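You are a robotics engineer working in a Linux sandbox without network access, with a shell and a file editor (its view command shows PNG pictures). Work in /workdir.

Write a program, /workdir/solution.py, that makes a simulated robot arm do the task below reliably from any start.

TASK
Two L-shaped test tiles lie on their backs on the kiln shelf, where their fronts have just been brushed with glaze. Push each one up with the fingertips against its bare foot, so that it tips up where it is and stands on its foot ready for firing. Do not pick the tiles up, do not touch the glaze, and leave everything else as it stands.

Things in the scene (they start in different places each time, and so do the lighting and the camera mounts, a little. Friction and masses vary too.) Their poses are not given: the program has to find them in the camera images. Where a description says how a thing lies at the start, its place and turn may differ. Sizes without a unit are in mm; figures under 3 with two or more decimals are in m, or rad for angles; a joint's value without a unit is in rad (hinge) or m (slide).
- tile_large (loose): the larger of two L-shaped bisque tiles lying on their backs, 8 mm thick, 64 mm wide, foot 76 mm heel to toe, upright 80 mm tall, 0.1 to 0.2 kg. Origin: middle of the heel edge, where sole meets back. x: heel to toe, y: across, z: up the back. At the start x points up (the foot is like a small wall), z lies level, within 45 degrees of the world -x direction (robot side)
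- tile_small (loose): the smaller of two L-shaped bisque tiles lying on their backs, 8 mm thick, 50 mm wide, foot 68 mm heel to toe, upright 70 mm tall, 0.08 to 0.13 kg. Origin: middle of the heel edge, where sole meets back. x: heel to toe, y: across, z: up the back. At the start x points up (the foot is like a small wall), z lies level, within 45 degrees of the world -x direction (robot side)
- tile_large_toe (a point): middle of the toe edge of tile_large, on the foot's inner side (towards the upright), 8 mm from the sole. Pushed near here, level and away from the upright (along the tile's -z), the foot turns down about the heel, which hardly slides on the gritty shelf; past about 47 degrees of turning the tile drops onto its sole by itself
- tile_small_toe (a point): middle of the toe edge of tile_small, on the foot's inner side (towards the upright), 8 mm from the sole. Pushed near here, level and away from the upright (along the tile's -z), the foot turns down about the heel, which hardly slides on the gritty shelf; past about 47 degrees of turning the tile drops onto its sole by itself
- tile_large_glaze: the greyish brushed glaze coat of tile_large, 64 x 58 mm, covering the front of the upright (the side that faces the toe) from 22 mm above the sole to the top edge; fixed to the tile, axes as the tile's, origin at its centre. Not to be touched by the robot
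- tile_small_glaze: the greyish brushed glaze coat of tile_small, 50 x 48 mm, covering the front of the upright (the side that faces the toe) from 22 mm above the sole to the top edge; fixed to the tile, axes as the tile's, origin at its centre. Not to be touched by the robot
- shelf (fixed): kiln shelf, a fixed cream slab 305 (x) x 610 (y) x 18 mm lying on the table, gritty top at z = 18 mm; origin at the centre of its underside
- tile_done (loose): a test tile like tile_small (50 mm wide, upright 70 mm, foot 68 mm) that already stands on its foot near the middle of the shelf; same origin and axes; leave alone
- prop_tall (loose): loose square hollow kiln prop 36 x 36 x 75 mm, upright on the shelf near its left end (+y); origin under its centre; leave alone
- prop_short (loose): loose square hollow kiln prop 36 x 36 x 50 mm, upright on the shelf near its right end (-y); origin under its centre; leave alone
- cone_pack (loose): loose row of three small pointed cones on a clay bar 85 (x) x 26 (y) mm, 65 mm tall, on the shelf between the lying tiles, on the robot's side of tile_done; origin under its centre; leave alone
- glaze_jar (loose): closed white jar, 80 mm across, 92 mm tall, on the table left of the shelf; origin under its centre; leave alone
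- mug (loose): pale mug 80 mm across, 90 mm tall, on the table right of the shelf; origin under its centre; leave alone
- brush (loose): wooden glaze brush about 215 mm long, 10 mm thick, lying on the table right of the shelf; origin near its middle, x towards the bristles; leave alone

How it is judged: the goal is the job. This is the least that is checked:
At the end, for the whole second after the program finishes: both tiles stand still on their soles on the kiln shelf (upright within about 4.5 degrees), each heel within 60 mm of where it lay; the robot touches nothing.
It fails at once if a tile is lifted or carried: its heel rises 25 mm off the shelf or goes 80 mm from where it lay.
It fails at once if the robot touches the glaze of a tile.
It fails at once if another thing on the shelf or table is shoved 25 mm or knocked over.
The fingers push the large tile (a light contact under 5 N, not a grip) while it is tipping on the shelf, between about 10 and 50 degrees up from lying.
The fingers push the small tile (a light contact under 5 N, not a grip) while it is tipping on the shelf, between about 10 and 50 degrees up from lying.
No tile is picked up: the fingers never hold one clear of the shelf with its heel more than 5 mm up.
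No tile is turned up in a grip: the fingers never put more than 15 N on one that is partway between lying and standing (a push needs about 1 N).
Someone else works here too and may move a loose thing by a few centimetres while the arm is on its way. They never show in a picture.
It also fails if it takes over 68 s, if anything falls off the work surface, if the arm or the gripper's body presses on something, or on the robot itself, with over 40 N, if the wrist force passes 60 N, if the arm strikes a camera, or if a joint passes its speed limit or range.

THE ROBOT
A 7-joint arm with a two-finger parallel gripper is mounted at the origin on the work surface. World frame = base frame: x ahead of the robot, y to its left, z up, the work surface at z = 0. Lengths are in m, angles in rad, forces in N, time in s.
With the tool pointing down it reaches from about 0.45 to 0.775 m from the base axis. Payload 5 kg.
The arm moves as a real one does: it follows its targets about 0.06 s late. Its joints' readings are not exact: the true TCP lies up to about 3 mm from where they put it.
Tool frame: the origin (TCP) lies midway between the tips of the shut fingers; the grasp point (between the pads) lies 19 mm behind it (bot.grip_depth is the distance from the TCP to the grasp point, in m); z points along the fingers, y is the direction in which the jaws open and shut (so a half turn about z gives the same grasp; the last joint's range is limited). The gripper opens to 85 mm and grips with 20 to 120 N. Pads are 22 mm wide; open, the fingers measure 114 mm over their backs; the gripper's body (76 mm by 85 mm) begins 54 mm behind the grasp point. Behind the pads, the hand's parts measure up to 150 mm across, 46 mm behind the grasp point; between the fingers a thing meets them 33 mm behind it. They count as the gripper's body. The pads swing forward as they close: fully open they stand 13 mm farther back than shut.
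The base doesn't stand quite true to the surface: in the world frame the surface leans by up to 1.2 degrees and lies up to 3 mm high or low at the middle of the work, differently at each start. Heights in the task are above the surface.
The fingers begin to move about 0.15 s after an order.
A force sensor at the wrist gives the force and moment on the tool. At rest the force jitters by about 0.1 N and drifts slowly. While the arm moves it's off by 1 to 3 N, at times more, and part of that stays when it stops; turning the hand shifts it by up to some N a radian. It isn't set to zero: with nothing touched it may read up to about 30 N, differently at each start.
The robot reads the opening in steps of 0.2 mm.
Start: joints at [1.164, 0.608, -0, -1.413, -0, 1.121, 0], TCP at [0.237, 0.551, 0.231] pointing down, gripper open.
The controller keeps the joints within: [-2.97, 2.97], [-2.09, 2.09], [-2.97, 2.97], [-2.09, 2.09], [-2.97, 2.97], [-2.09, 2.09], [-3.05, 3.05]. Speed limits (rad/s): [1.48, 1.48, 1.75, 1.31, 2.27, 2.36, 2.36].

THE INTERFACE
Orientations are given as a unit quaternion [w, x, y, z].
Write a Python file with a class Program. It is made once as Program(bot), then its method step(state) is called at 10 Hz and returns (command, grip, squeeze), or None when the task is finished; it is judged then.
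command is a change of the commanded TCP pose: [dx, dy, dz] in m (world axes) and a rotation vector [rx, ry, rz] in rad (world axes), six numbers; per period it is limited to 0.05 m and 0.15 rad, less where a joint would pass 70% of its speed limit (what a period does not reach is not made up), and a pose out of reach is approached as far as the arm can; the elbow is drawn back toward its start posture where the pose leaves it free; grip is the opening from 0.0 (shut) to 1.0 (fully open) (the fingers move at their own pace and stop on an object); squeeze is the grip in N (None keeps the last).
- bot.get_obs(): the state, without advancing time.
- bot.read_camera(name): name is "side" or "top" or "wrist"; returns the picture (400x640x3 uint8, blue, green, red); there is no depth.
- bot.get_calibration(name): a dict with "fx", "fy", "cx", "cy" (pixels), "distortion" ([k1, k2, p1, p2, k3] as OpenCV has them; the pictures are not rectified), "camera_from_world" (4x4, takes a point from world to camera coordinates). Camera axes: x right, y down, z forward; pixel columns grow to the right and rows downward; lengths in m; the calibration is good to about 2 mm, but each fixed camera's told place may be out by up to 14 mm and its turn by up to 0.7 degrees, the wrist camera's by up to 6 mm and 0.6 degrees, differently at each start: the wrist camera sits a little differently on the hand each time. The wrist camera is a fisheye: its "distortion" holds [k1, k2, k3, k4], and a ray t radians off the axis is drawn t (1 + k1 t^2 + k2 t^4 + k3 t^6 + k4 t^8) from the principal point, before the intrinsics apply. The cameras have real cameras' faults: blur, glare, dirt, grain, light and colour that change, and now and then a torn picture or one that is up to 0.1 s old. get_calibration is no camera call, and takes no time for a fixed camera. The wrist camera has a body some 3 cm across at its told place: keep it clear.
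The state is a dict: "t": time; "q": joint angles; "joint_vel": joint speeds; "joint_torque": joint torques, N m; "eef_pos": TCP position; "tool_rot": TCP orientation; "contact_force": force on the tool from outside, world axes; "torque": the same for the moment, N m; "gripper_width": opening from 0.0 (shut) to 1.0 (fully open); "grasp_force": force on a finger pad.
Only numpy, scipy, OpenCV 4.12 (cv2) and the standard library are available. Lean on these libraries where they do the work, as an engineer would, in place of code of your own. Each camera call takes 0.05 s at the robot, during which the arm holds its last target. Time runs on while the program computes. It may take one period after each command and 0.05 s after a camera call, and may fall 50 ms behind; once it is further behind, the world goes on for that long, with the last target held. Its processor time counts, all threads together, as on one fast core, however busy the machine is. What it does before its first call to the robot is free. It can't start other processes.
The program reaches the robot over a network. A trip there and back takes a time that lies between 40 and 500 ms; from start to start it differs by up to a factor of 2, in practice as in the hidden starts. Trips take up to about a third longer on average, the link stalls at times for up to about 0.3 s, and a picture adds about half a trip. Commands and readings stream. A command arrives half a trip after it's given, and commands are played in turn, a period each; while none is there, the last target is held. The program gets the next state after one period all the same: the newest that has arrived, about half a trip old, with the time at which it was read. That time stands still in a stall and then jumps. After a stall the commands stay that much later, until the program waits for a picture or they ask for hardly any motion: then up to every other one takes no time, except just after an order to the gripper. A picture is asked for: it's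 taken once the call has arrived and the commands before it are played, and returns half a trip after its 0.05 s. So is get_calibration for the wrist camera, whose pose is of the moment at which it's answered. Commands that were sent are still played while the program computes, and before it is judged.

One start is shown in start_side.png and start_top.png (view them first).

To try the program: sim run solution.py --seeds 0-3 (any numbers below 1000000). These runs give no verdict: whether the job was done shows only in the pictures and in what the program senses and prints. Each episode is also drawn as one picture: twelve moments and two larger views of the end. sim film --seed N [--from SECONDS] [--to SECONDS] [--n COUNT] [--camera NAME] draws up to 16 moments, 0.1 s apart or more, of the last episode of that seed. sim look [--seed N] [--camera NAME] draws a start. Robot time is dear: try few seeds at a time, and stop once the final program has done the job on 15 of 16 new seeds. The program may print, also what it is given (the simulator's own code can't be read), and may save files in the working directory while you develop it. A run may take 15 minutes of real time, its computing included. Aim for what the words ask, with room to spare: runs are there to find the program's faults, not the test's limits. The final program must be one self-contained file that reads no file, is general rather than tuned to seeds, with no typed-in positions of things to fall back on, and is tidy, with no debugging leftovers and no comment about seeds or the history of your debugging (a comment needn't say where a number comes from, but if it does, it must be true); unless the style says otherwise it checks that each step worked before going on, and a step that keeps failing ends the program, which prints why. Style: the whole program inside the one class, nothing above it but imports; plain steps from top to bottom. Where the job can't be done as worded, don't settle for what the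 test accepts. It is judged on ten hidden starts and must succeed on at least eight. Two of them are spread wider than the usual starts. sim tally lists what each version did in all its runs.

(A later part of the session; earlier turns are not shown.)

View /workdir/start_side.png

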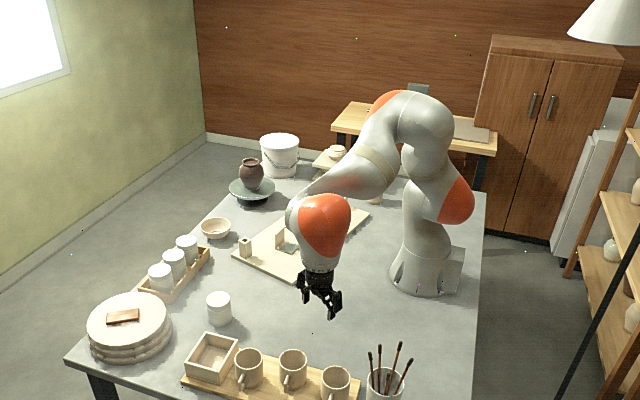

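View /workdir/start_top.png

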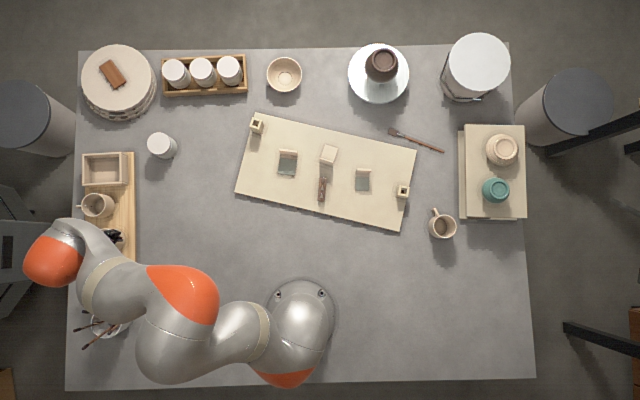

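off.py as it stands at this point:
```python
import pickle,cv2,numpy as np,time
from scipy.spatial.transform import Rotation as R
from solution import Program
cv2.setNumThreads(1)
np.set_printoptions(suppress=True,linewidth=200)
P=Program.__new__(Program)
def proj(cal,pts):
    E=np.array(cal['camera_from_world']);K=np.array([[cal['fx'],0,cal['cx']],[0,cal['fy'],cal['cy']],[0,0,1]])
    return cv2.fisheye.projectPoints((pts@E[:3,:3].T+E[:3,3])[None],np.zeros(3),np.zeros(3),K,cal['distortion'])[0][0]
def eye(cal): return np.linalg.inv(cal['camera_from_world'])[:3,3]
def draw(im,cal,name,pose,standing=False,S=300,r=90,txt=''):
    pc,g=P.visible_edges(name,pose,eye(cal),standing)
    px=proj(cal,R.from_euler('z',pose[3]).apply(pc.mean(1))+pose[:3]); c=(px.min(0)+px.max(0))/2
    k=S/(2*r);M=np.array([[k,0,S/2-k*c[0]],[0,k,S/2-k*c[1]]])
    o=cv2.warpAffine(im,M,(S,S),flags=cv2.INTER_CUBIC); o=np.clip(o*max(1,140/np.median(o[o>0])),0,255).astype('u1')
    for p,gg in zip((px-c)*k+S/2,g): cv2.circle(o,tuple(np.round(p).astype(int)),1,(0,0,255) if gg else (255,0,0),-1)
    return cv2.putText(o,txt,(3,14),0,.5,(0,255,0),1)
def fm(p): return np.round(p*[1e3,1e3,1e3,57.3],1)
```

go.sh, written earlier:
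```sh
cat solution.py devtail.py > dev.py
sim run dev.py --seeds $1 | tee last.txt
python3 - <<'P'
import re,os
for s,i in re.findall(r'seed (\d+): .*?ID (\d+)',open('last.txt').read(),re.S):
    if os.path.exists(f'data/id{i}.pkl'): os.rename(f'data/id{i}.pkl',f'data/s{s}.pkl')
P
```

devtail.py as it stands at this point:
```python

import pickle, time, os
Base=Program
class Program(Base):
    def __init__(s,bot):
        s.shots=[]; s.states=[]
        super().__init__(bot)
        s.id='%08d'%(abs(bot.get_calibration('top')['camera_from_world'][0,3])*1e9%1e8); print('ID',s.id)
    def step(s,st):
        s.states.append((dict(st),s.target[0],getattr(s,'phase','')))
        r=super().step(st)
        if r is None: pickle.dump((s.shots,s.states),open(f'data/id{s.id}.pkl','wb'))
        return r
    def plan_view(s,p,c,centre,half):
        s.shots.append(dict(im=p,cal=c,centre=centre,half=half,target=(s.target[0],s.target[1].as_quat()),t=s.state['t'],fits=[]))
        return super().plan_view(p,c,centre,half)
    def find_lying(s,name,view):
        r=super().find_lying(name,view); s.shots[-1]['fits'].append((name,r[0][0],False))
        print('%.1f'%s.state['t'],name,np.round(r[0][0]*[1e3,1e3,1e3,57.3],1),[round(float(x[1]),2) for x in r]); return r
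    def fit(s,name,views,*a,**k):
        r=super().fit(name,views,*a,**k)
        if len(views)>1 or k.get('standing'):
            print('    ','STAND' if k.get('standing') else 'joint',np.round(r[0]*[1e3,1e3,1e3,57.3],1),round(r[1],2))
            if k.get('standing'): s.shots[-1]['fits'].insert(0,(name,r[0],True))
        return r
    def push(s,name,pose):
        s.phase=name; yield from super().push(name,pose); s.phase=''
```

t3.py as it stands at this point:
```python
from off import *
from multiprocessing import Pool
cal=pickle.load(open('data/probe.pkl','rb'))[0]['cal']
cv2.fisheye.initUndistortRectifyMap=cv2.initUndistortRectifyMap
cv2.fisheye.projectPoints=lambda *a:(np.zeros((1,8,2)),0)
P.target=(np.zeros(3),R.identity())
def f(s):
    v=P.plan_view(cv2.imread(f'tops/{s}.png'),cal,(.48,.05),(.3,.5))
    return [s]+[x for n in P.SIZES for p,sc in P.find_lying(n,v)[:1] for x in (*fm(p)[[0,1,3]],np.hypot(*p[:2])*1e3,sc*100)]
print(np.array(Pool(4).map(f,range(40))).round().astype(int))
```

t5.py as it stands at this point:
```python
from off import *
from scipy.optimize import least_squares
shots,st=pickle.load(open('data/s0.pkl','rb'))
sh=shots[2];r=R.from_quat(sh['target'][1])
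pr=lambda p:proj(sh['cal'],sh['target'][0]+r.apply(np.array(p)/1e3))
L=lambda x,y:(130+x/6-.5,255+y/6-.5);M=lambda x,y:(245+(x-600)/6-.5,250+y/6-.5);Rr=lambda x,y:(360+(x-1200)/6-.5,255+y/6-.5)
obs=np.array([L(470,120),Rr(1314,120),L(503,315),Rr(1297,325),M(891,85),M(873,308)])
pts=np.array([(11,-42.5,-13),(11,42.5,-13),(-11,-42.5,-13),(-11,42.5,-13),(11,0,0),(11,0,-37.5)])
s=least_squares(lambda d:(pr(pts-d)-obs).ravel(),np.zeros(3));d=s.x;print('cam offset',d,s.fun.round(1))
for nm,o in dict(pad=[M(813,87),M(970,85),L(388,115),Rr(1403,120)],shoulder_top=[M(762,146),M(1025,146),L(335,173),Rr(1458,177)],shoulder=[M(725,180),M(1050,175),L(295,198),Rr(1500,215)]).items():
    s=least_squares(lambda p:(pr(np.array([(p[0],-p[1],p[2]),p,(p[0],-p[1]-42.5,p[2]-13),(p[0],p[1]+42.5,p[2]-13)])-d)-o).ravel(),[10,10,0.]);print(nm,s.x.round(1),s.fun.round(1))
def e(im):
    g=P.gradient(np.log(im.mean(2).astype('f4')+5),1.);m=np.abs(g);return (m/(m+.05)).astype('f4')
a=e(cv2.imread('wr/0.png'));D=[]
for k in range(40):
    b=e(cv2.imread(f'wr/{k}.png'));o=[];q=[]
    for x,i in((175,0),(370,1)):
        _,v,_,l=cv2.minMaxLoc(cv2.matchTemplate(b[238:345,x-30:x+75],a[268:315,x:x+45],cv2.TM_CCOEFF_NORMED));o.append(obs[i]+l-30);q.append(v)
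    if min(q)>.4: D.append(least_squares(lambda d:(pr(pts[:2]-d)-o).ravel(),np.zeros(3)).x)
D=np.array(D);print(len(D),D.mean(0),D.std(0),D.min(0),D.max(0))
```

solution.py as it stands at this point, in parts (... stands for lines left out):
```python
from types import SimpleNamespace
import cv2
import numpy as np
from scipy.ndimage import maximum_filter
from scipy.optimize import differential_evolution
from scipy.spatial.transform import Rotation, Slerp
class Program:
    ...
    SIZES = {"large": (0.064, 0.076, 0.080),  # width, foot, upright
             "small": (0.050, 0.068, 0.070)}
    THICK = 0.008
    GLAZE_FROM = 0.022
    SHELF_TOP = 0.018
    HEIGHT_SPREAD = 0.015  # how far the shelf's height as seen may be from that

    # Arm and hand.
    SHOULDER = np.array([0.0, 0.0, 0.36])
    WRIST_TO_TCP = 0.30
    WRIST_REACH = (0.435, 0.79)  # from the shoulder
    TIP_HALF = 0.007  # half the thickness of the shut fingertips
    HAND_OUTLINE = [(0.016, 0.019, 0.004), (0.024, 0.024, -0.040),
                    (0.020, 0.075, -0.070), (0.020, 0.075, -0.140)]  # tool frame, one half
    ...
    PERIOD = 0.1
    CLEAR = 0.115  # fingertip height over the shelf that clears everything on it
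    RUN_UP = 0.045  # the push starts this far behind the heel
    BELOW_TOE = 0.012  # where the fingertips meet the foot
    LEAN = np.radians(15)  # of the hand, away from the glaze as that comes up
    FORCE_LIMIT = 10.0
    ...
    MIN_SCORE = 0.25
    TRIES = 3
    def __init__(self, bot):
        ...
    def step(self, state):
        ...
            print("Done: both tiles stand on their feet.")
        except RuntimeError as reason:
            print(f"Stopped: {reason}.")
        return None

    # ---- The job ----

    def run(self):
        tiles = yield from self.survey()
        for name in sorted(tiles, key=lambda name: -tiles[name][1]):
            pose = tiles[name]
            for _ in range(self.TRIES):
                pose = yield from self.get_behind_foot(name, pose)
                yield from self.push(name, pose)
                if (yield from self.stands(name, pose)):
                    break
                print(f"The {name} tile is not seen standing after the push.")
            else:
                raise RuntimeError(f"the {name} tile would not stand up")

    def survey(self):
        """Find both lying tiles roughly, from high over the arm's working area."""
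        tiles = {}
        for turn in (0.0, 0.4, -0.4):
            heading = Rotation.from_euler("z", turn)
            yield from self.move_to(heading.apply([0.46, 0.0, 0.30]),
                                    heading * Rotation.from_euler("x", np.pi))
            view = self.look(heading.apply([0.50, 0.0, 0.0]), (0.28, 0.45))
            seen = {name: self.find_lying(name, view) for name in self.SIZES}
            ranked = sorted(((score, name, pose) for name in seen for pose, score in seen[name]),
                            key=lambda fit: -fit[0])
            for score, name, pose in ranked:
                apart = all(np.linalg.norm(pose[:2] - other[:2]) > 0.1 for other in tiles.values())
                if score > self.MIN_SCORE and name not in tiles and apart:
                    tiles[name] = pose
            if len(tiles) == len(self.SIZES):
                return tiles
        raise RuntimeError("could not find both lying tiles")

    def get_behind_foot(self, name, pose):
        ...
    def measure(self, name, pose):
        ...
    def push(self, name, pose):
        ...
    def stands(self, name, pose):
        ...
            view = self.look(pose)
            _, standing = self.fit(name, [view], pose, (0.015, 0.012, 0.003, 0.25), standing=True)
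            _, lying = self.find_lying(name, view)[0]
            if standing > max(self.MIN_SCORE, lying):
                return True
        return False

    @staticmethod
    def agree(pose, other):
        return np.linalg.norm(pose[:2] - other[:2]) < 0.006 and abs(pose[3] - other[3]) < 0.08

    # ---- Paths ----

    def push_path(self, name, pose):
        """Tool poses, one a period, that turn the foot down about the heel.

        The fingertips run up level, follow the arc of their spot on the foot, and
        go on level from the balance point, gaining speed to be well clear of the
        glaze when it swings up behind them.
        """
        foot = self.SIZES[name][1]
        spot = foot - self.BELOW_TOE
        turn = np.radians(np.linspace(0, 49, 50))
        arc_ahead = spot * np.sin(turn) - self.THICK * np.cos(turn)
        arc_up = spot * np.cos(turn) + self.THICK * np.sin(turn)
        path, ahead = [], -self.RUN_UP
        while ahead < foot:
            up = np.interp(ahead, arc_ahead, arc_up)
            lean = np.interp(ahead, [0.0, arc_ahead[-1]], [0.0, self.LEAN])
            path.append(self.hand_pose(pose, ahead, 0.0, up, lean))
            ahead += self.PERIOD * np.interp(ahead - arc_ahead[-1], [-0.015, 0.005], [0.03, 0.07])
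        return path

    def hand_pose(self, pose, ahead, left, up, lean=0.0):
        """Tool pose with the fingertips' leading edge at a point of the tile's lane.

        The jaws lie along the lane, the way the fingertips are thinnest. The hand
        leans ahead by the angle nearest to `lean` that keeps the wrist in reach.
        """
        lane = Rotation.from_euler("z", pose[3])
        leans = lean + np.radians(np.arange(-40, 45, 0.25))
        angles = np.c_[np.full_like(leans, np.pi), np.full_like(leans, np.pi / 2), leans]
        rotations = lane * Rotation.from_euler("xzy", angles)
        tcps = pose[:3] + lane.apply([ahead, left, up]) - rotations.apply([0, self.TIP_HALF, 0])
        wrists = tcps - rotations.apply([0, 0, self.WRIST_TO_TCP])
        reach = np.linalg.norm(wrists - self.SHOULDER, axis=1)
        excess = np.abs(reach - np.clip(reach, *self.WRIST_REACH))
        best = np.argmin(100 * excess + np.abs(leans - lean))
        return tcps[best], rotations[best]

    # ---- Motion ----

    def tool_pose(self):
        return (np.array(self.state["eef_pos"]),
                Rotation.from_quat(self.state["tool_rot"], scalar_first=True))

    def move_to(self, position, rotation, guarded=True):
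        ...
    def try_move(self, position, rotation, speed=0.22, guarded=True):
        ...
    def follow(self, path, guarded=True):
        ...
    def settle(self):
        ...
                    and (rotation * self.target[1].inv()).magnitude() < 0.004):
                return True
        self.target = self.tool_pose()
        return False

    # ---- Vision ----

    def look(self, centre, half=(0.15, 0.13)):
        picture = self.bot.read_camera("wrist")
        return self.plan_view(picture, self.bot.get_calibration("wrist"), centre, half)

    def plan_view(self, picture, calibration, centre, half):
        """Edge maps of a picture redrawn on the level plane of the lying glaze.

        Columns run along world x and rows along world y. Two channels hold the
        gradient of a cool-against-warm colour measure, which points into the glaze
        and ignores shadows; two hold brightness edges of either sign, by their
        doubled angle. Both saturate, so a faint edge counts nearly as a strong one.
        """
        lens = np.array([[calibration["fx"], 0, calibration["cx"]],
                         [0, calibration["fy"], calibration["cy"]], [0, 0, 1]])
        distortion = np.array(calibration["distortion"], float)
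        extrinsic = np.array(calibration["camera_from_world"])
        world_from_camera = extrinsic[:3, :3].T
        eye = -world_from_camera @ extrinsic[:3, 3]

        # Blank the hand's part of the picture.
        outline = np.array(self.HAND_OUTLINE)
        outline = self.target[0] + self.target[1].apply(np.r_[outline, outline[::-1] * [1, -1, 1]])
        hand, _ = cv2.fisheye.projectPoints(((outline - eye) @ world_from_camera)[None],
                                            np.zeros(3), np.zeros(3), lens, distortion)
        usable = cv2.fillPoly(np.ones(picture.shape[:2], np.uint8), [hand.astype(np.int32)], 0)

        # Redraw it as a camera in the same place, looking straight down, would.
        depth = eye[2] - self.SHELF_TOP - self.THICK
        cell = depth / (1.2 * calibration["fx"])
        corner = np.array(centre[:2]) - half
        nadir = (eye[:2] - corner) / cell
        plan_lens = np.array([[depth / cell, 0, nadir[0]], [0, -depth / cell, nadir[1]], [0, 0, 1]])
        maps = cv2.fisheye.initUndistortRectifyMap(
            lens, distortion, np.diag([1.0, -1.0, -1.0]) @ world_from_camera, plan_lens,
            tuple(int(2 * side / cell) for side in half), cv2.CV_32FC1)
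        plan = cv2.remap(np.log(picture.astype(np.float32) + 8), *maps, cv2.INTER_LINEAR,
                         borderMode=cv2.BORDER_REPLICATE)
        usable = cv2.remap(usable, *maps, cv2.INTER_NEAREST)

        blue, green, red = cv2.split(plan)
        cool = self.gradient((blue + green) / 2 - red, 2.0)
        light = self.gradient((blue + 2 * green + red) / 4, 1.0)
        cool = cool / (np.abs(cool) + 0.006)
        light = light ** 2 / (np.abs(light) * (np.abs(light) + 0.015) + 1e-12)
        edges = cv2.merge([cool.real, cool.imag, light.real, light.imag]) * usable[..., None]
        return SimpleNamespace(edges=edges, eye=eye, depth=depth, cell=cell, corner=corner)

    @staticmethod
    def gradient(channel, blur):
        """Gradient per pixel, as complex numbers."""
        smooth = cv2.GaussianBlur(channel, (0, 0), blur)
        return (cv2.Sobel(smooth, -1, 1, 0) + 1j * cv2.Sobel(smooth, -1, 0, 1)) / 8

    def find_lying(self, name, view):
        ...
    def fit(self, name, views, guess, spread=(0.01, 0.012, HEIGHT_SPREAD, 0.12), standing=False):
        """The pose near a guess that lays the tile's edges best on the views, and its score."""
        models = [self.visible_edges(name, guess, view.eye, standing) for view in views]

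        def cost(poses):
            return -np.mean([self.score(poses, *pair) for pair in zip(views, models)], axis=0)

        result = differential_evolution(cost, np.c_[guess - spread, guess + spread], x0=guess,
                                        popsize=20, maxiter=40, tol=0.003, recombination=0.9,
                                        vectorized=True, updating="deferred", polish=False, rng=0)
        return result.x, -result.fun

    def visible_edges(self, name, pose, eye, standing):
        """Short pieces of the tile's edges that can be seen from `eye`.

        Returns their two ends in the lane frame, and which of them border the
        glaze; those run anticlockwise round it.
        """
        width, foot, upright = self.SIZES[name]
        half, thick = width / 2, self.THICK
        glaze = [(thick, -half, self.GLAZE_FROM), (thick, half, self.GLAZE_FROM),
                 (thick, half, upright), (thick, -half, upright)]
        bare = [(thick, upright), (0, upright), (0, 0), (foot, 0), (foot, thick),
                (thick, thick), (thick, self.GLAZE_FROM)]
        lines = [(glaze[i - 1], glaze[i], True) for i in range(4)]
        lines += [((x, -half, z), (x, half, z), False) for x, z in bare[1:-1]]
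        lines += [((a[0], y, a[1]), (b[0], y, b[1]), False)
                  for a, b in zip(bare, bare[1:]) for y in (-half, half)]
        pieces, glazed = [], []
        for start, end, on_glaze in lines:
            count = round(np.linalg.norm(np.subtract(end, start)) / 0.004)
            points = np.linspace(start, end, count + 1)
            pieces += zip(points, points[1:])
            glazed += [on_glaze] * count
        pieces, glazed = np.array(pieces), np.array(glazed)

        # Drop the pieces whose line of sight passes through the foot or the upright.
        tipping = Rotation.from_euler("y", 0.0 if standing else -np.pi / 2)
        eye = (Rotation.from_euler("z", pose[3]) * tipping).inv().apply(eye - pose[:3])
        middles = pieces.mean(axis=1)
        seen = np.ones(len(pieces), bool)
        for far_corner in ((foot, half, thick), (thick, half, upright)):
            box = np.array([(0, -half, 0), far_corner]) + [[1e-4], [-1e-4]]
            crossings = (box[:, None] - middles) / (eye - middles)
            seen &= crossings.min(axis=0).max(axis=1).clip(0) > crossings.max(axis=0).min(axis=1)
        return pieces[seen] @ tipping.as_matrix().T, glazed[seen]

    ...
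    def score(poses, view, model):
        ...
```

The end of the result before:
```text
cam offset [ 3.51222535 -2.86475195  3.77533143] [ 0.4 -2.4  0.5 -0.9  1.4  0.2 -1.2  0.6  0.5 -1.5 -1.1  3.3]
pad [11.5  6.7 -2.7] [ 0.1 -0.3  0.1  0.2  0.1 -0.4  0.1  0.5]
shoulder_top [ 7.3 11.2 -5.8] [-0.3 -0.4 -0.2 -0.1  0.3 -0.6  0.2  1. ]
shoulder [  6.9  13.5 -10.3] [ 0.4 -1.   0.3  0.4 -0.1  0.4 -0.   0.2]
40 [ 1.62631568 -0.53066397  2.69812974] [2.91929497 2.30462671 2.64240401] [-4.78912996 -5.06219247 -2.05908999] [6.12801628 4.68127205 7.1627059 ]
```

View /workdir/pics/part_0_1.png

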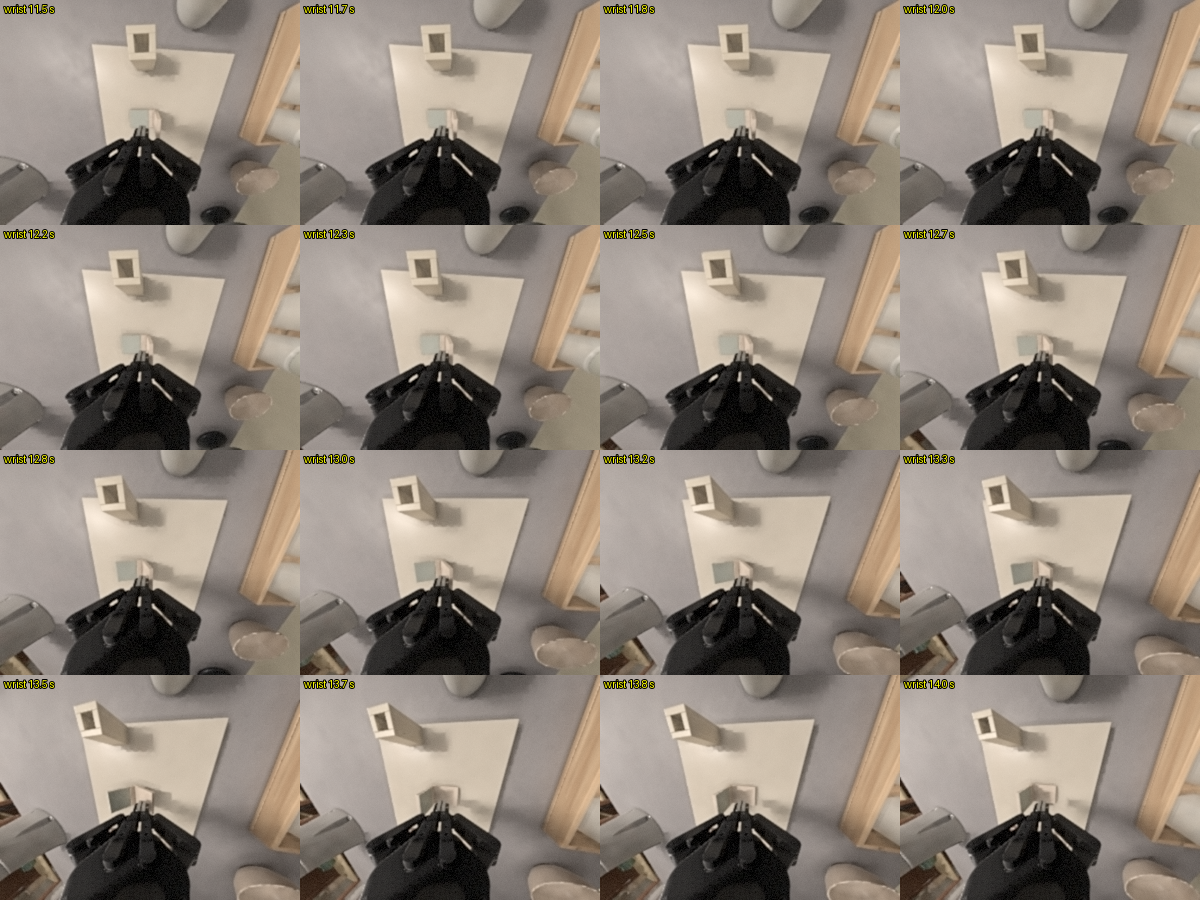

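```bash
cd /workdir; python3 - <<'E'
s=open('solution.py').read()
def between(a,b,new):
    global s
    i=s.index(a);j=s.index(b,i);s=s[:i]+new+s[j:]
between("    # Arm and hand.","    def step(",'''    # Arm and hand. The outlines are in the tool frame and give one half of the hand.
    SHOULDER = np.array([0.0, 0.0, 0.36])
    WRIST_TO_TCP = 0.30
    WRIST_REACH = (0.43, 0.77)  # from the shoulder
    PAD_HALF = 0.011
    SHUT_HAND = [(0.013, 0.015, 0.001), (0.019, 0.019, -0.040),
                 (0.016, 0.070, -0.075), (0.016, 0.070, -0.140)]
    OPEN_FINGER = [(0.007, 0.056, -0.040), (0.007, 0.056, -0.0205), (0.007, 0.0537, -0.016),
                   (0.011, 0.0492, -0.024), (0.011, 0.0492, -0.013), (0.011, 0.0425, -0.013),
                   (-0.011, 0.0425, -0.013), (-0.011, 0.0425, -0.048)]

    # Motion.
    PERIOD = 0.1
    CLEAR = 0.115  # fingertip height over the shelf that clears everything on it
    RUN_UP = 0.05  # the fingertips come down this far behind the heel
    BELOW_TOE = (0.013, 0.008)  # where they touch the foot at the start and the end of the arc
    LEAN = np.radians(20)  # of the hand, away from the glaze as that comes up
    SIDEWAYS = np.pi / 2  # twist of the hand that puts the camera beside the lane
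    FORCE_LIMIT = 10.0

    # Least scores of a fit.
    FINGERS_SEEN = 0.25
    LYING_SEEN = 0.3
    STANDING_SEEN = 0.2

    TRIES = 3

    def __init__(self, bot):
        cv2.setNumThreads(1)
        self.bot = bot
        self.state = bot.get_obs()
        self.target = self.tool_pose()
        self.camera_shift = np.zeros(3)
        self.steps = self.run()

''')
between("    def run(self):","        for name in sorted(",'''    def run(self):
        self.calibrate_camera()
        tiles = yield from self.survey()
''')
between("    def survey(self):","    @staticmethod\n    def agree",'''    def calibrate_camera(self):
        """Find where the wrist camera really sits, from how it sees the open fingers."""
        for _ in range(self.TRIES):
            picture = np.median([self.bot.read_camera("wrist") for _ in range(3)], axis=0)
            shift, score = self.fit_fingers(picture, self.wrist_camera())
            if score > self.FINGERS_SEEN:
                self.camera_shift = shift
                return
        raise RuntimeError("the wrist camera does not show the fingers")

    def survey(self):
        """Find both lying tiles roughly, from high over the arm's working area."""
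        fits = []
        for turn in (0.15, 0.6, -0.35):
            heading = Rotation.from_euler("z", turn)
            yield from self.move_to(heading.apply([0.39, 0.0, 0.34]),
                                    heading * Rotation.from_euler("xy", [180, -10], degrees=True))
            view = self.look(heading.apply([0.48, 0.0, 0.0]), (0.28, 0.45))
            fits += [(score, name, pose) for name in self.SIZES
                     for pose, score in self.find_lying(name, view) if score > self.LYING_SEEN]
            tiles = {}
            for _, name, pose in sorted(fits, key=lambda fit: -fit[0]):
                if all(np.linalg.norm(pose[:2] - other[:2]) > 0.1 for other in tiles.values()):
                    tiles.setdefault(name, pose)
            if len(tiles) == len(self.SIZES):
                return tiles
        raise RuntimeError("could not find both lying tiles")

    def get_behind_foot(self, name, pose):
        """Lower the fingertips behind the foot, and see that the tile is still there."""
        height = self.SIZES[name][1] - self.BELOW_TOE[0]
        for _ in range(self.TRIES):
            pose = yield from self.measure(name, pose)
            above = self.hand_pose(pose, -self.RUN_UP, 0.0, self.CLEAR)
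            yield from self.move_to(*above)
            if (yield from self.try_move(*self.hand_pose(pose, -self.RUN_UP, 0.0, height), 0.05)):
                for _ in range(2):
                    now, score = self.find_lying(name, self.look(pose))[0]
                    if score > self.LYING_SEEN and self.agree(now, pose):
                        return pose
            print(f"The {name} tile is not where it was measured.")
            yield from self.move_to(*above, guarded=False)
        raise RuntimeError(f"could not get the fingers behind the {name} tile's foot")

    def measure(self, name, pose):
        """Fix a lying tile's pose, height included, from two close views that agree."""
        previous = None
        for left in (-0.1, 0.0) * self.TRIES:
            yield from self.move_to(*self.hand_pose(pose, -self.RUN_UP, left, self.CLEAR))
            view = self.look(pose)
            found, score = self.find_lying(name, view)[0]
            if score < self.LYING_SEEN:
                continue
            if previous is not None and self.agree(found, pose):
                return self.fit(name, [previous, view], found)[0]
            previous, pose = view, found
        raise RuntimeError(f"could not get a clear measurement of the {name} tile lying")

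    def push(self, name, pose):
        """Turn the flat side of the fingertips to the foot, push it over and lift clear."""
        path = self.push_path(name, pose)
        if not ((yield from self.try_move(*path[0])) and (yield from self.follow(path[1:]))):
            print(f"The push on the {name} tile was blocked.")
        position, rotation = self.target
        yield from self.move_to(np.r_[position[:2], pose[2] + self.CLEAR], rotation, guarded=False)

    def stands(self, name, pose):
        """Look at the tile from the front: does it stand on its foot where it lay?"""
        spread = (0.02, 0.012, 0.004, 0.25)
        for left in (0.0, -0.08):
            yield from self.move_to(*self.hand_pose(pose, 0.08, left, self.CLEAR))
            view = self.look(pose)
            _, standing = self.fit(name, [view], pose, spread, standing=True)
            _, lying = self.fit(name, [view], pose, spread)
            if standing > max(self.STANDING_SEEN, lying):
                return True
        return False

''')
between("    def push_path(","    # ---- Motion ----",'''    def push_path(self, name, pose):
        """Tool poses, one a period, that turn the foot down about the heel.

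        The fingertips' leading edge runs up level, follows the foot on an arc to
        just past its balance point, and goes on level, gaining speed to be well
        clear of the glaze when that swings up behind it.
        """
        foot = self.SIZES[name][1]
        turn = np.radians(np.linspace(0, 51, 50))
        spot = foot - np.linspace(*self.BELOW_TOE, len(turn))
        arc_ahead = spot * np.sin(turn) - self.THICK * np.cos(turn)
        arc_up = spot * np.cos(turn) + self.THICK * np.sin(turn)
        path, ahead = [], self.PAD_HALF - self.RUN_UP
        while ahead < foot + 0.005:
            up = np.interp(ahead, arc_ahead, arc_up)
            lean = np.interp(ahead, arc_ahead[[0, -1]], [0.0, self.LEAN])
            path.append(self.hand_pose(pose, ahead, 0.0, up, lean, twist=0.0, edge=self.PAD_HALF))
            ahead += self.PERIOD * np.interp(ahead - arc_ahead[-1], [-0.012, 0.004], [0.03, 0.08])
        return path

    def hand_pose(self, pose, ahead, left, up, lean=0.0, twist=SIDEWAYS, edge=0.0):
        """Tool pose that puts the fingertips, `edge` along tool x, at a point of a tile's lane.

        With no twist the jaws lie across the lane. The hand leans ahead by the
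        angle nearest to `lean` that keeps the wrist in reach.
        """
        lane = Rotation.from_euler("z", pose[3])
        leans = lean + np.radians(np.arange(-45, 45, 0.25))
        angles = np.c_[np.full_like(leans, np.pi), np.full_like(leans, twist), leans]
        rotations = lane * Rotation.from_euler("xzy", angles)
        tcps = pose[:3] + lane.apply([ahead, left, up]) - rotations.apply([edge, 0, 0])
        wrists = tcps - rotations.apply([0, 0, self.WRIST_TO_TCP])
        reach = np.linalg.norm(wrists - self.SHOULDER, axis=1)
        excess = np.abs(reach - np.clip(reach, *self.WRIST_REACH))
        best = np.argmin(100 * excess + np.abs(leans - lean))
        return tcps[best], rotations[best]

''')
between("    def look(self","    def plan_view",'''    def wrist_camera(self):
        """The wrist camera's lens and present pose, with its place corrected."""
        told = self.bot.get_calibration("wrist")
        placing = np.linalg.inv(told["camera_from_world"])
        return SimpleNamespace(
            lens=np.array([[told["fx"], 0, told["cx"]], [0, told["fy"], told["cy"]], [0, 0, 1]]),
            distortion=np.array(told["distortion"], float), axes=placing[:3, :3],
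            eye=placing[:3, 3] + self.target[1].apply(self.camera_shift))

    def hand_pixels(self, points, camera):
        """Where points given in the tool frame appear in the picture."""
        world = self.target[0] + self.target[1].apply(points.reshape(-1, 3))
        pixels, _ = cv2.fisheye.projectPoints(((world - camera.eye) @ camera.axes)[None], np.zeros(3),
                                              np.zeros(3), camera.lens, camera.distortion)
        return pixels.reshape(*points.shape[:-1], 2).astype(np.float32)

    def fit_fingers(self, picture, camera):
        """The camera shift (tool frame) that lays the fingers' outline on a picture, and its score."""
        darker = -self.gradient(np.sqrt(picture.mean(axis=2, dtype=np.float32)), 1.0)
        darker /= np.abs(darker) + 0.3
        edges = cv2.merge([darker.real, darker.imag])
        corners = np.array(self.OPEN_FINGER)
        pieces = np.concatenate([self.cut(start, end, 0.002)
                                 for finger in (corners, corners[::-1] * [1, -1, 1])
                                 for start, end in zip(finger, finger[1:])])

        def cost(shifts):
            ends = self.hand_pixels(pieces - shifts.T[:, None, None], camera)
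            inward = (ends[:, :, 1] - ends[:, :, 0])[..., ::-1] * [1, -1]
            found = cv2.remap(edges, ends.mean(axis=2), None, cv2.INTER_LINEAR)
            return -(found * inward).sum(axis=(1, 2)) / np.linalg.norm(inward, axis=2).sum(axis=1)

        return self.search(cost, np.zeros(3), 0.011)

    def look(self, centre, half=(0.15, 0.13)):
        """Take a wrist picture and return its plan view of a patch of the shelf."""
        picture = self.bot.read_camera("wrist")
        return self.plan_view(picture, self.wrist_camera(), centre, half)

''')
s=s.replace("def plan_view(self, picture, calibration,","def plan_view(self, picture, camera,")
between('        lens = np.array([[calibration["fx"]',"        plan = cv2.remap(",'''        # Blank the hand's part of the picture.
        outline = np.array(self.SHUT_HAND)
        hand = self.hand_pixels(np.r_[outline, outline[::-1] * [1, -1, 1]], camera)
        usable = cv2.fillPoly(np.ones(picture.shape[:2], np.uint8), [hand.astype(np.int32)], 0)

        # Redraw it as a camera in the same place, looking straight down, would.
        eye = camera.eye
        depth = eye[2] - self.SHELF_TOP - self.THICK
        cell = depth / (1.2 * camera.lens[0, 0])
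        corner = np.array(centre[:2]) - half
        nadir = (eye[:2] - corner) / cell
        plan_lens = np.array([[depth / cell, 0, nadir[0]], [0, -depth / cell, nadir[1]], [0, 0, 1]])
        maps = cv2.fisheye.initUndistortRectifyMap(
            camera.lens, camera.distortion, np.diag([1.0, -1.0, -1.0]) @ camera.axes, plan_lens,
            tuple(int(2 * side / cell) for side in half), cv2.CV_32FC1)
''')
between("        result = differential_evolution(","    def visible_edges",'''        return self.search(cost, guess, spread)

    @staticmethod
    def search(cost, guess, spread):
        result = differential_evolution(cost, np.c_[guess - spread, guess + spread], x0=guess,
                                        popsize=30, maxiter=40, tol=0.003, recombination=0.9,
                                        vectorized=True, updating="deferred", polish=False, rng=0)
        return result.x, -result.fun

    @staticmethod
    def cut(start, end, length):
        """A line cut into short pieces, each given by its two ends."""
        points = np.linspace(start, end, round(np.linalg.norm(np.subtract(end, start)) / length) + 1)
        return np.stack([points[:-1], points[1:]], axis=1)

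''')
between("        lines = [(glaze[i - 1]","        # Drop the pieces",'''        lines = [(glaze[i - 1], glaze[i]) for i in range(4)]
        lines += [((x, -half, z), (x, half, z)) for x, z in bare[1:-1]]
        lines += [((a[0], y, a[1]), (b[0], y, b[1]))
                  for a, b in zip(bare, bare[1:]) for y in (-half, half)]
        cuts = [self.cut(start, end, 0.004) for start, end in lines]
        pieces = np.concatenate(cuts)
        glazed = np.arange(len(pieces)) < sum(map(len, cuts[:4]))

''')
open('solution.py','w').write(s)
E
cat > devtail.py <<'E'

import pickle
np.set_printoptions(suppress=True)
Base=Program
class Program(Base):
    def __init__(s,bot):
        s.shots=[]; s.states=[]; s.inner=False
        super().__init__(bot)
        s.id='%08d'%(abs(bot.get_calibration('top')['camera_from_world'][0,3])*1e9%1e8); print('ID',s.id)
    def step(s,st):
        s.states.append((dict(st),s.target[0],getattr(s,'phase','')))
        r=super().step(st)
        if r is None: pickle.dump((s.shots,s.states),open(f'data/id{s.id}.pkl','wb'))
        return r
    def fit_fingers(s,*a):
        r=super().fit_fingers(*a); print('cam',np.round(r[0]*1e3,1),round(r[1],2)); return r
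    def plan_view(s,p,c,centre,half):
        s.shots.append(dict(im=p,cal=c,centre=centre,half=half,target=(s.target[0],s.target[1].as_quat()),t=s.state['t'],fits=[]))
        return super().plan_view(p,c,centre,half)
    def find_lying(s,name,view):
        s.inner=True; r=super().find_lying(name,view); s.inner=False; s.shots[-1]['fits'].append((name,r[0][0],False))
        print('%.1f'%s.state['t'],name,np.round(r[0][0]*[1e3,1e3,1e3,57.3],1),[round(float(x[1]),2) for x in r]); return r
    def fit(s,name,views,*a,**k):
        r=super().fit(name,views,*a,**k)
        if not s.inner:
            print('    ','STAND' if k.get('standing') else 'joint' if len(views)>1 else 'lie? ',np.round(r[0]*[1e3,1e3,1e3,57.3],1),round(r[1],2))
            if k.get('standing'): s.shots[-1]['fits'].insert(0,(name,r[0],True))
        return r
    def push(s,name,pose):
        s.phase=name; yield from super().push(name,pose); s.phase=''
E
python3 - <<'E'
s=open('/workdir/off.py').read()
i=s.index('def proj');j=s.index('def draw')
s=s[:i]+'''from types import SimpleNamespace as NS
def cam(c):
    if not isinstance(c,dict): return c
    T=np.linalg.inv(c['camera_from_world']);return NS(lens=np.array([[c['fx'],0,c['cx']],[0,c['fy'],c['cy']],[0,0,1]]),distortion=c['distortion'],axes=T[:3,:3],eye=T[:3,3])
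def proj(c,pts):
    c=cam(c);return cv2.fisheye.projectPoints(((pts-c.eye)@c.axes)[None],np.zeros(3),np.zeros(3),c.lens,c.distortion)[0][0]
def eye(c): return cam(c).eye
def view(sh):
    P.target=(sh['target'][0],R.from_quat(sh['target'][1]));return P.plan_view(sh['im'],cam(sh['cal']),sh['centre'],sh['half'])
'''+s[j:]
open('/workdir/off.py','w').write(s)
E
cat > t6.py <<'E'
exec(open('t5.py').read())
l=pickle.load(open('data/probe.pkl','rb'))[2];P.state=l['obs'];P.target=P.tool_pose();c=cam(l['cal']);S=[];out=[]
for k in range(40):
    im=cv2.imread(f'wr/{k}.png');t=time.time();d,sc=P.fit_fingers(im,c);S.append([*d*1e3,sc,time.time()-t])
    o=cv2.resize((255*(im[240:350,150:450]/255.)**.6).astype('u1'),None,fx=3,fy=3,interpolation=cv2.INTER_CUBIC)
    for sg in(1,-1): cv2.polylines(o,[((P.hand_pixels(np.array(P.OPEN_FINGER)*[1,sg,1]-d,c)-[150,240])*3+1).astype('i4')],False,(0,0,255))
    out.append(o)
S=np.array(S);print(S.mean(0),S.min(0),S.max(0));print((S[:,:3]-D).mean(0),(S[:,:3]-D).std(0),np.sort(S[:,3]).round(2))
w=np.argsort(S[:,3])[[0,1,2,3,20,39]]
cv2.imwrite('z.png',np.vstack([np.hstack([out[w[i]],out[w[i+1]]]) for i in(0,2,4)]))
E
python3 t6.py
```

View /workdir/z.png

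```text
cam offset [ 3.51222449 -2.86475195  3.77533186] [ 0.4 -2.4  0.5 -0.9  1.4  0.2 -1.2  0.6  0.5 -1.5 -1.1  3.3]
pad [11.5  6.7 -2.7] [ 0.1 -0.3  0.1  0.2  0.1 -0.4  0.1  0.5]
shoulder_top [ 7.3 11.2 -5.8] [-0.3 -0.4 -0.2 -0.1  0.3 -0.6  0.2  1. ]
shoulder [  6.9  13.5 -10.3] [ 0.4 -1.   0.3  0.4 -0.1  0.4 -0.   0.2]
40 [ 1.6263159  -0.53066392  2.69812943] [2.91929506 2.30462678 2.64240428] [-4.78912919 -5.06219267 -2.05909284] [6.12801565 4.681272   7.16270609]
[ 0.79551355 -0.8207441   3.37694127  0.68352385  0.06848905] [-5.11982268 -5.00949996 -2.13738078  0.43450224  0.05649281] [5.04669137 4.37129007 7.92405176 0.77281262 0.0816443 ]
[-0.83080236 -0.29008019  0.67881184] [0.34125647 0.1621585  0.6210985 ] [0.43 0.57 0.57 0.62 0.63 0.64 0.64 0.65 0.66 0.66 0.66 0.66 0.67 0.67 0.67 0.68 0.69 0.69 0.69 0.69 0.69 0.7  0.71 0.71 0.71 0.71 0.71 0.71 0.71 0.72 0.73 0.73 0.73 0.73 0.73 0.73 0.74 0.74 0.76
 0.77]
```

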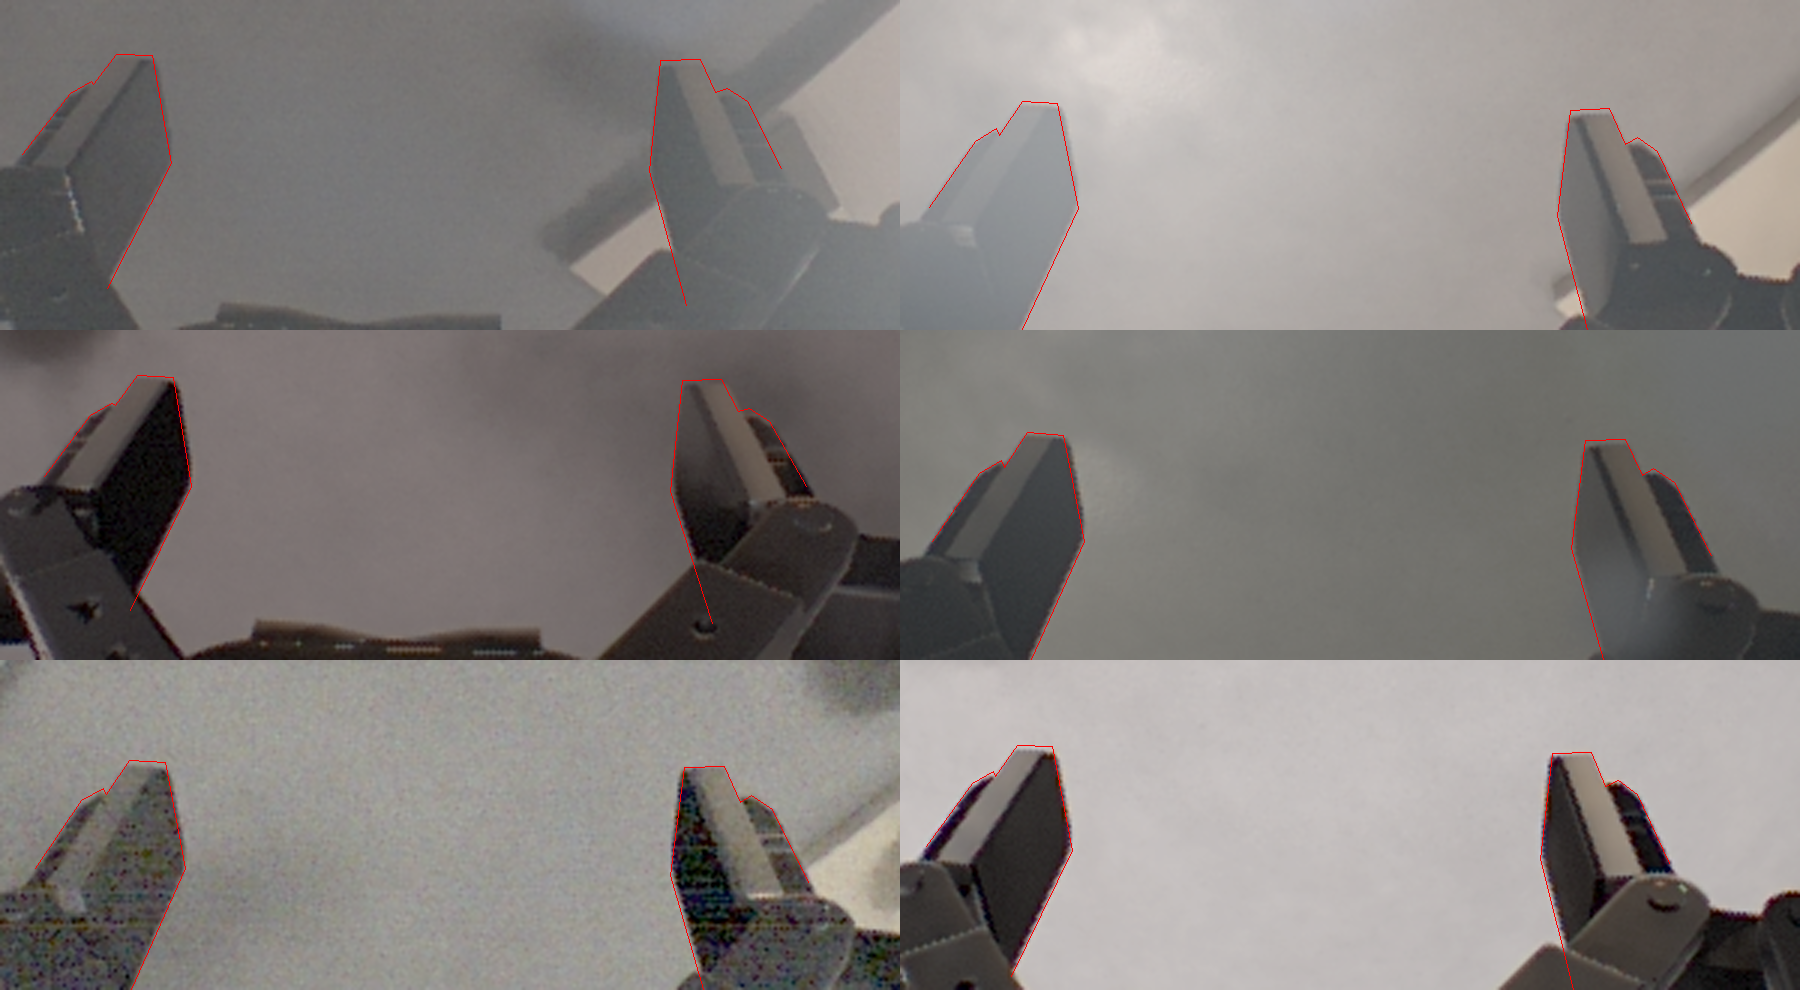

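```bash
cd /workdir; cp devtail.py devtail_plain.py; cat >> devtail.py <<'E'
    def follow(s,path,guarded=True):
        if not (getattr(s,'phase','') and guarded and np.linalg.norm(path[0][0]-path[-1][0])>.05):
            return (yield from super().follow(path,guarded))
        for i,p in enumerate(path):
            if not (yield from super().follow([p])): return False
            if i in (9,12,15,18,20,21,22,23,24,25):
                yield from s.settle()
                s.shots.append(dict(im=s.bot.read_camera('wrist'),cal=s.wrist_camera(),half=(.15,.13),centre=s.pp,target=(s.target[0],s.target[1].as_quat()),t=s.state['t'],fits=[],push=s.phase,F=s.state['contact_force']))
        return True
    def push_path(s,name,pose):
        s.pp=pose; return super().push_path(name,pose)
E
bash go.sh 0; cp devtail_plain.py devtail.py
cat > t7.py <<'E'
from off import *
import sys,inspect,textwrap
src=textwrap.dedent(inspect.getsource(Program.visible_edges)).replace("0.0 if standing else -np.pi / 2","standing-np.pi/2").replace('Rotation','R');exec(src);Program.visible_edges=visible_edges
shots,st=pickle.load(open(f'data/s{sys.argv[1]}.pkl','rb'));out=[]
for sh in shots:
    if 'push' not in sh: continue
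    v=view(sh);p=sh['centre'];n=sh['push'];lane=R.from_euler('z',p[3])
    E=lane.inv().apply(P.target[0]+P.target[1].apply([.011,0,0])-p[:3])*1e3
    best=[]
    du,dv=[a.ravel() for a in np.meshgrid(np.arange(-3,6,.5),np.arange(-4,4,.5))]
    ps=p+np.c_[lane.apply(np.c_[du,dv,0*du]/1e3),0*du]
    for th in np.r_[0:60:.5,60:91:2]:
        sc=P.score(ps.T,v,P.visible_edges(n,p,v.eye,np.radians(th)));k=sc.argmax();best.append((sc[k],th,k))
    sc,th,k=max(best);t=np.radians(th)
    pred=np.degrees(np.arctan2(E[0],E[2])+np.arcsin(8/np.hypot(E[0],E[2])))
    print(n,E.round(1),'pred %.1f seen %.1f slide %.1f %.1f score %.2f gap %.1f'%(pred,th,du[k],dv[k],sc,-(E[0]-du[k])*np.cos(t)+E[2]*np.sin(t)-8),sh['F'].round(1))
    out.append(draw(sh['im'],sh['cal'],n,ps[k],t,r=110))
while len(out)%5: out.append(out[0]*0)
cv2.imwrite('z.png',np.vstack([np.hstack(out[i:i+5]) for i in range(0,len(out),5)]))
E
python3 t7.py 0
```

View /workdir/z.png

```text
seed 0: ran (60.27 s, 1.75 s of it while the program computed)
  peaks (forces smoothed over 0.04 s; joint_speed as a share of its limit): {'wrist_N': 3.21, 'joint_speed': 0.51}
  printed:
    ID 50357382
    cam [ 3.4 -3.   4.8] 0.76
    3.9 large [292.1 250.2  18.9  18.7] [0.62, 0.4, 0.35]
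    3.9 small [549.1   9.2   7.1  13.4] [0.65, 0.41]
    7.7 large [288.9 249.4  18.3  19.6] [0.56]
    9.7 large [290.  248.4  16.9  19. ] [0.64, 0.31]
         joint [289.4 249.1  18.6  19.3] 0.59
    12.2 large [289.8 248.1  18.8  18.2] [0.48]
         STAND [291.4 250.4  20.7  18.9] 0.51
         lie?  [298.2 247.7  15.6  20.5] 0.25
    35.0 small [545.6   6.1  13.9  12.5] [0.6, 0.22, 0.22]
    37.0 small [545.9   6.1  15.5  13.2] [0.66, 0.28]
         joint [545.5   6.2  15.4  13. ] 0.62
    39.6 small [546.5   5.7  14.   12.9] [0.49]
         STAND [546.7   5.5  15.7  12.7] 0.58
         lie?  [555.5   6.5  15.5  15.7] 0.19
    Done: both tiles stand on their feet.
seed 0 drawn, picture: /workdir/pics/film_6_0.png
1 run
large [-9.  0. 63.] pred -0.9 seen 1.0 slide 0.5 -1.0 score 0.24 gap 2.6 [  4.3   8.5 -14.9]
large [ 0.   0.  64.2] pred 7.2 seen 7.0 slide 1.0 -1.0 score 0.26 gap 0.8 [  4.3   8.3 -15.8]
large [ 9.   0.  64.3] pred 15.0 seen 14.5 slide 0.5 -1.0 score 0.22 gap -0.1 [  4.9   8.  -15.4]
large [18.  -0.  63.2] pred 22.9 seen 22.5 slide 0.0 -1.0 score 0.23 gap -0.4 [  4.9   8.8 -14.9]
large [24.   0.  61.7] pred 28.2 seen 27.5 slide 0.5 -1.0 score 0.22 gap -0.3 [  4.8   8.8 -14.7]
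large [27.   0.  60.8] pred 30.9 seen 29.5 slide 1.0 -1.5 score 0.20 gap -0.7 [  6.6   9.3 -15.8]
large [30.  -0.  59.7] pred 33.6 seen 33.0 slide 0.5 -1.0 score 0.18 gap -0.3 [  4.8   8.8 -14.8]
large [33.  -0.  58.4] pred 36.3 seen 36.5 slide -0.5 -1.0 score 0.19 gap -0.2 [  5.2   8.2 -14.7]
large [36.  -0.  56.9] pred 39.2 seen 39.0 slide 0.0 -1.0 score 0.18 gap -0.2 [  4.9   8.4 -14.5]
large [39.1  0.  55.2] pred 42.1 seen 41.5 slide 1.0 -0.5 score 0.17 gap 0.1 [  4.9   8.6 -15.3]
small [-9. -0. 55.] pred -1.0 seen 0.5 slide 0.5 -1.0 score 0.21 gap 2.0 [  5.3   8.  -14.9]
small [-0.  -0.  56.4] pred 8.2 seen 8.5 slide -0.5 -1.0 score 0.19 gap -0.2 [  4.7   8.  -15.3]
small [ 9.   0.  56.5] pred 17.1 seen 16.5 slide 0.0 -1.0 score 0.19 gap -0.6 [  4.4   8.2 -15.4]
small [18.   0.  55.2] pred 26.0 seen 26.0 slide 0.0 -1.0 score 0.19 gap 0.0 [  4.8   8.3 -15.1]
small [24.  -0.  53.5] pred 32.0 seen 38.5 slide 0.5 0.0 score 0.16 gap 6.9 [  5.3   8.7 -15.1]
small [27.  -0.  52.4] pred 35.0 seen 35.0 slide 0.5 -0.5 score 0.15 gap 0.4 [  5.1   8.4 -14.9]
small [30.  -0.  51.1] pred 38.2 seen 39.0 slide -1.0 -0.5 score 0.14 gap 0.1 [  5.2   8.5 -15.1]
small [33.1 -0.  49.6] pred 41.5 seen 41.5 slide 0.5 -0.5 score 0.12 gap 0.4 [  4.9   8.3 -14.8]
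small [37.2  0.  47.1] pred 46.0 seen 90.0 slide 1.0 0.0 score 0.18 gap 39.1 [  5.6   8.5 -15.5]
small [42.6  0.  44. ] pred 51.6 seen 90.0 slide 0.5 0.0 score 0.17 gap 36.0 [  4.9   8.3 -15.4]
```

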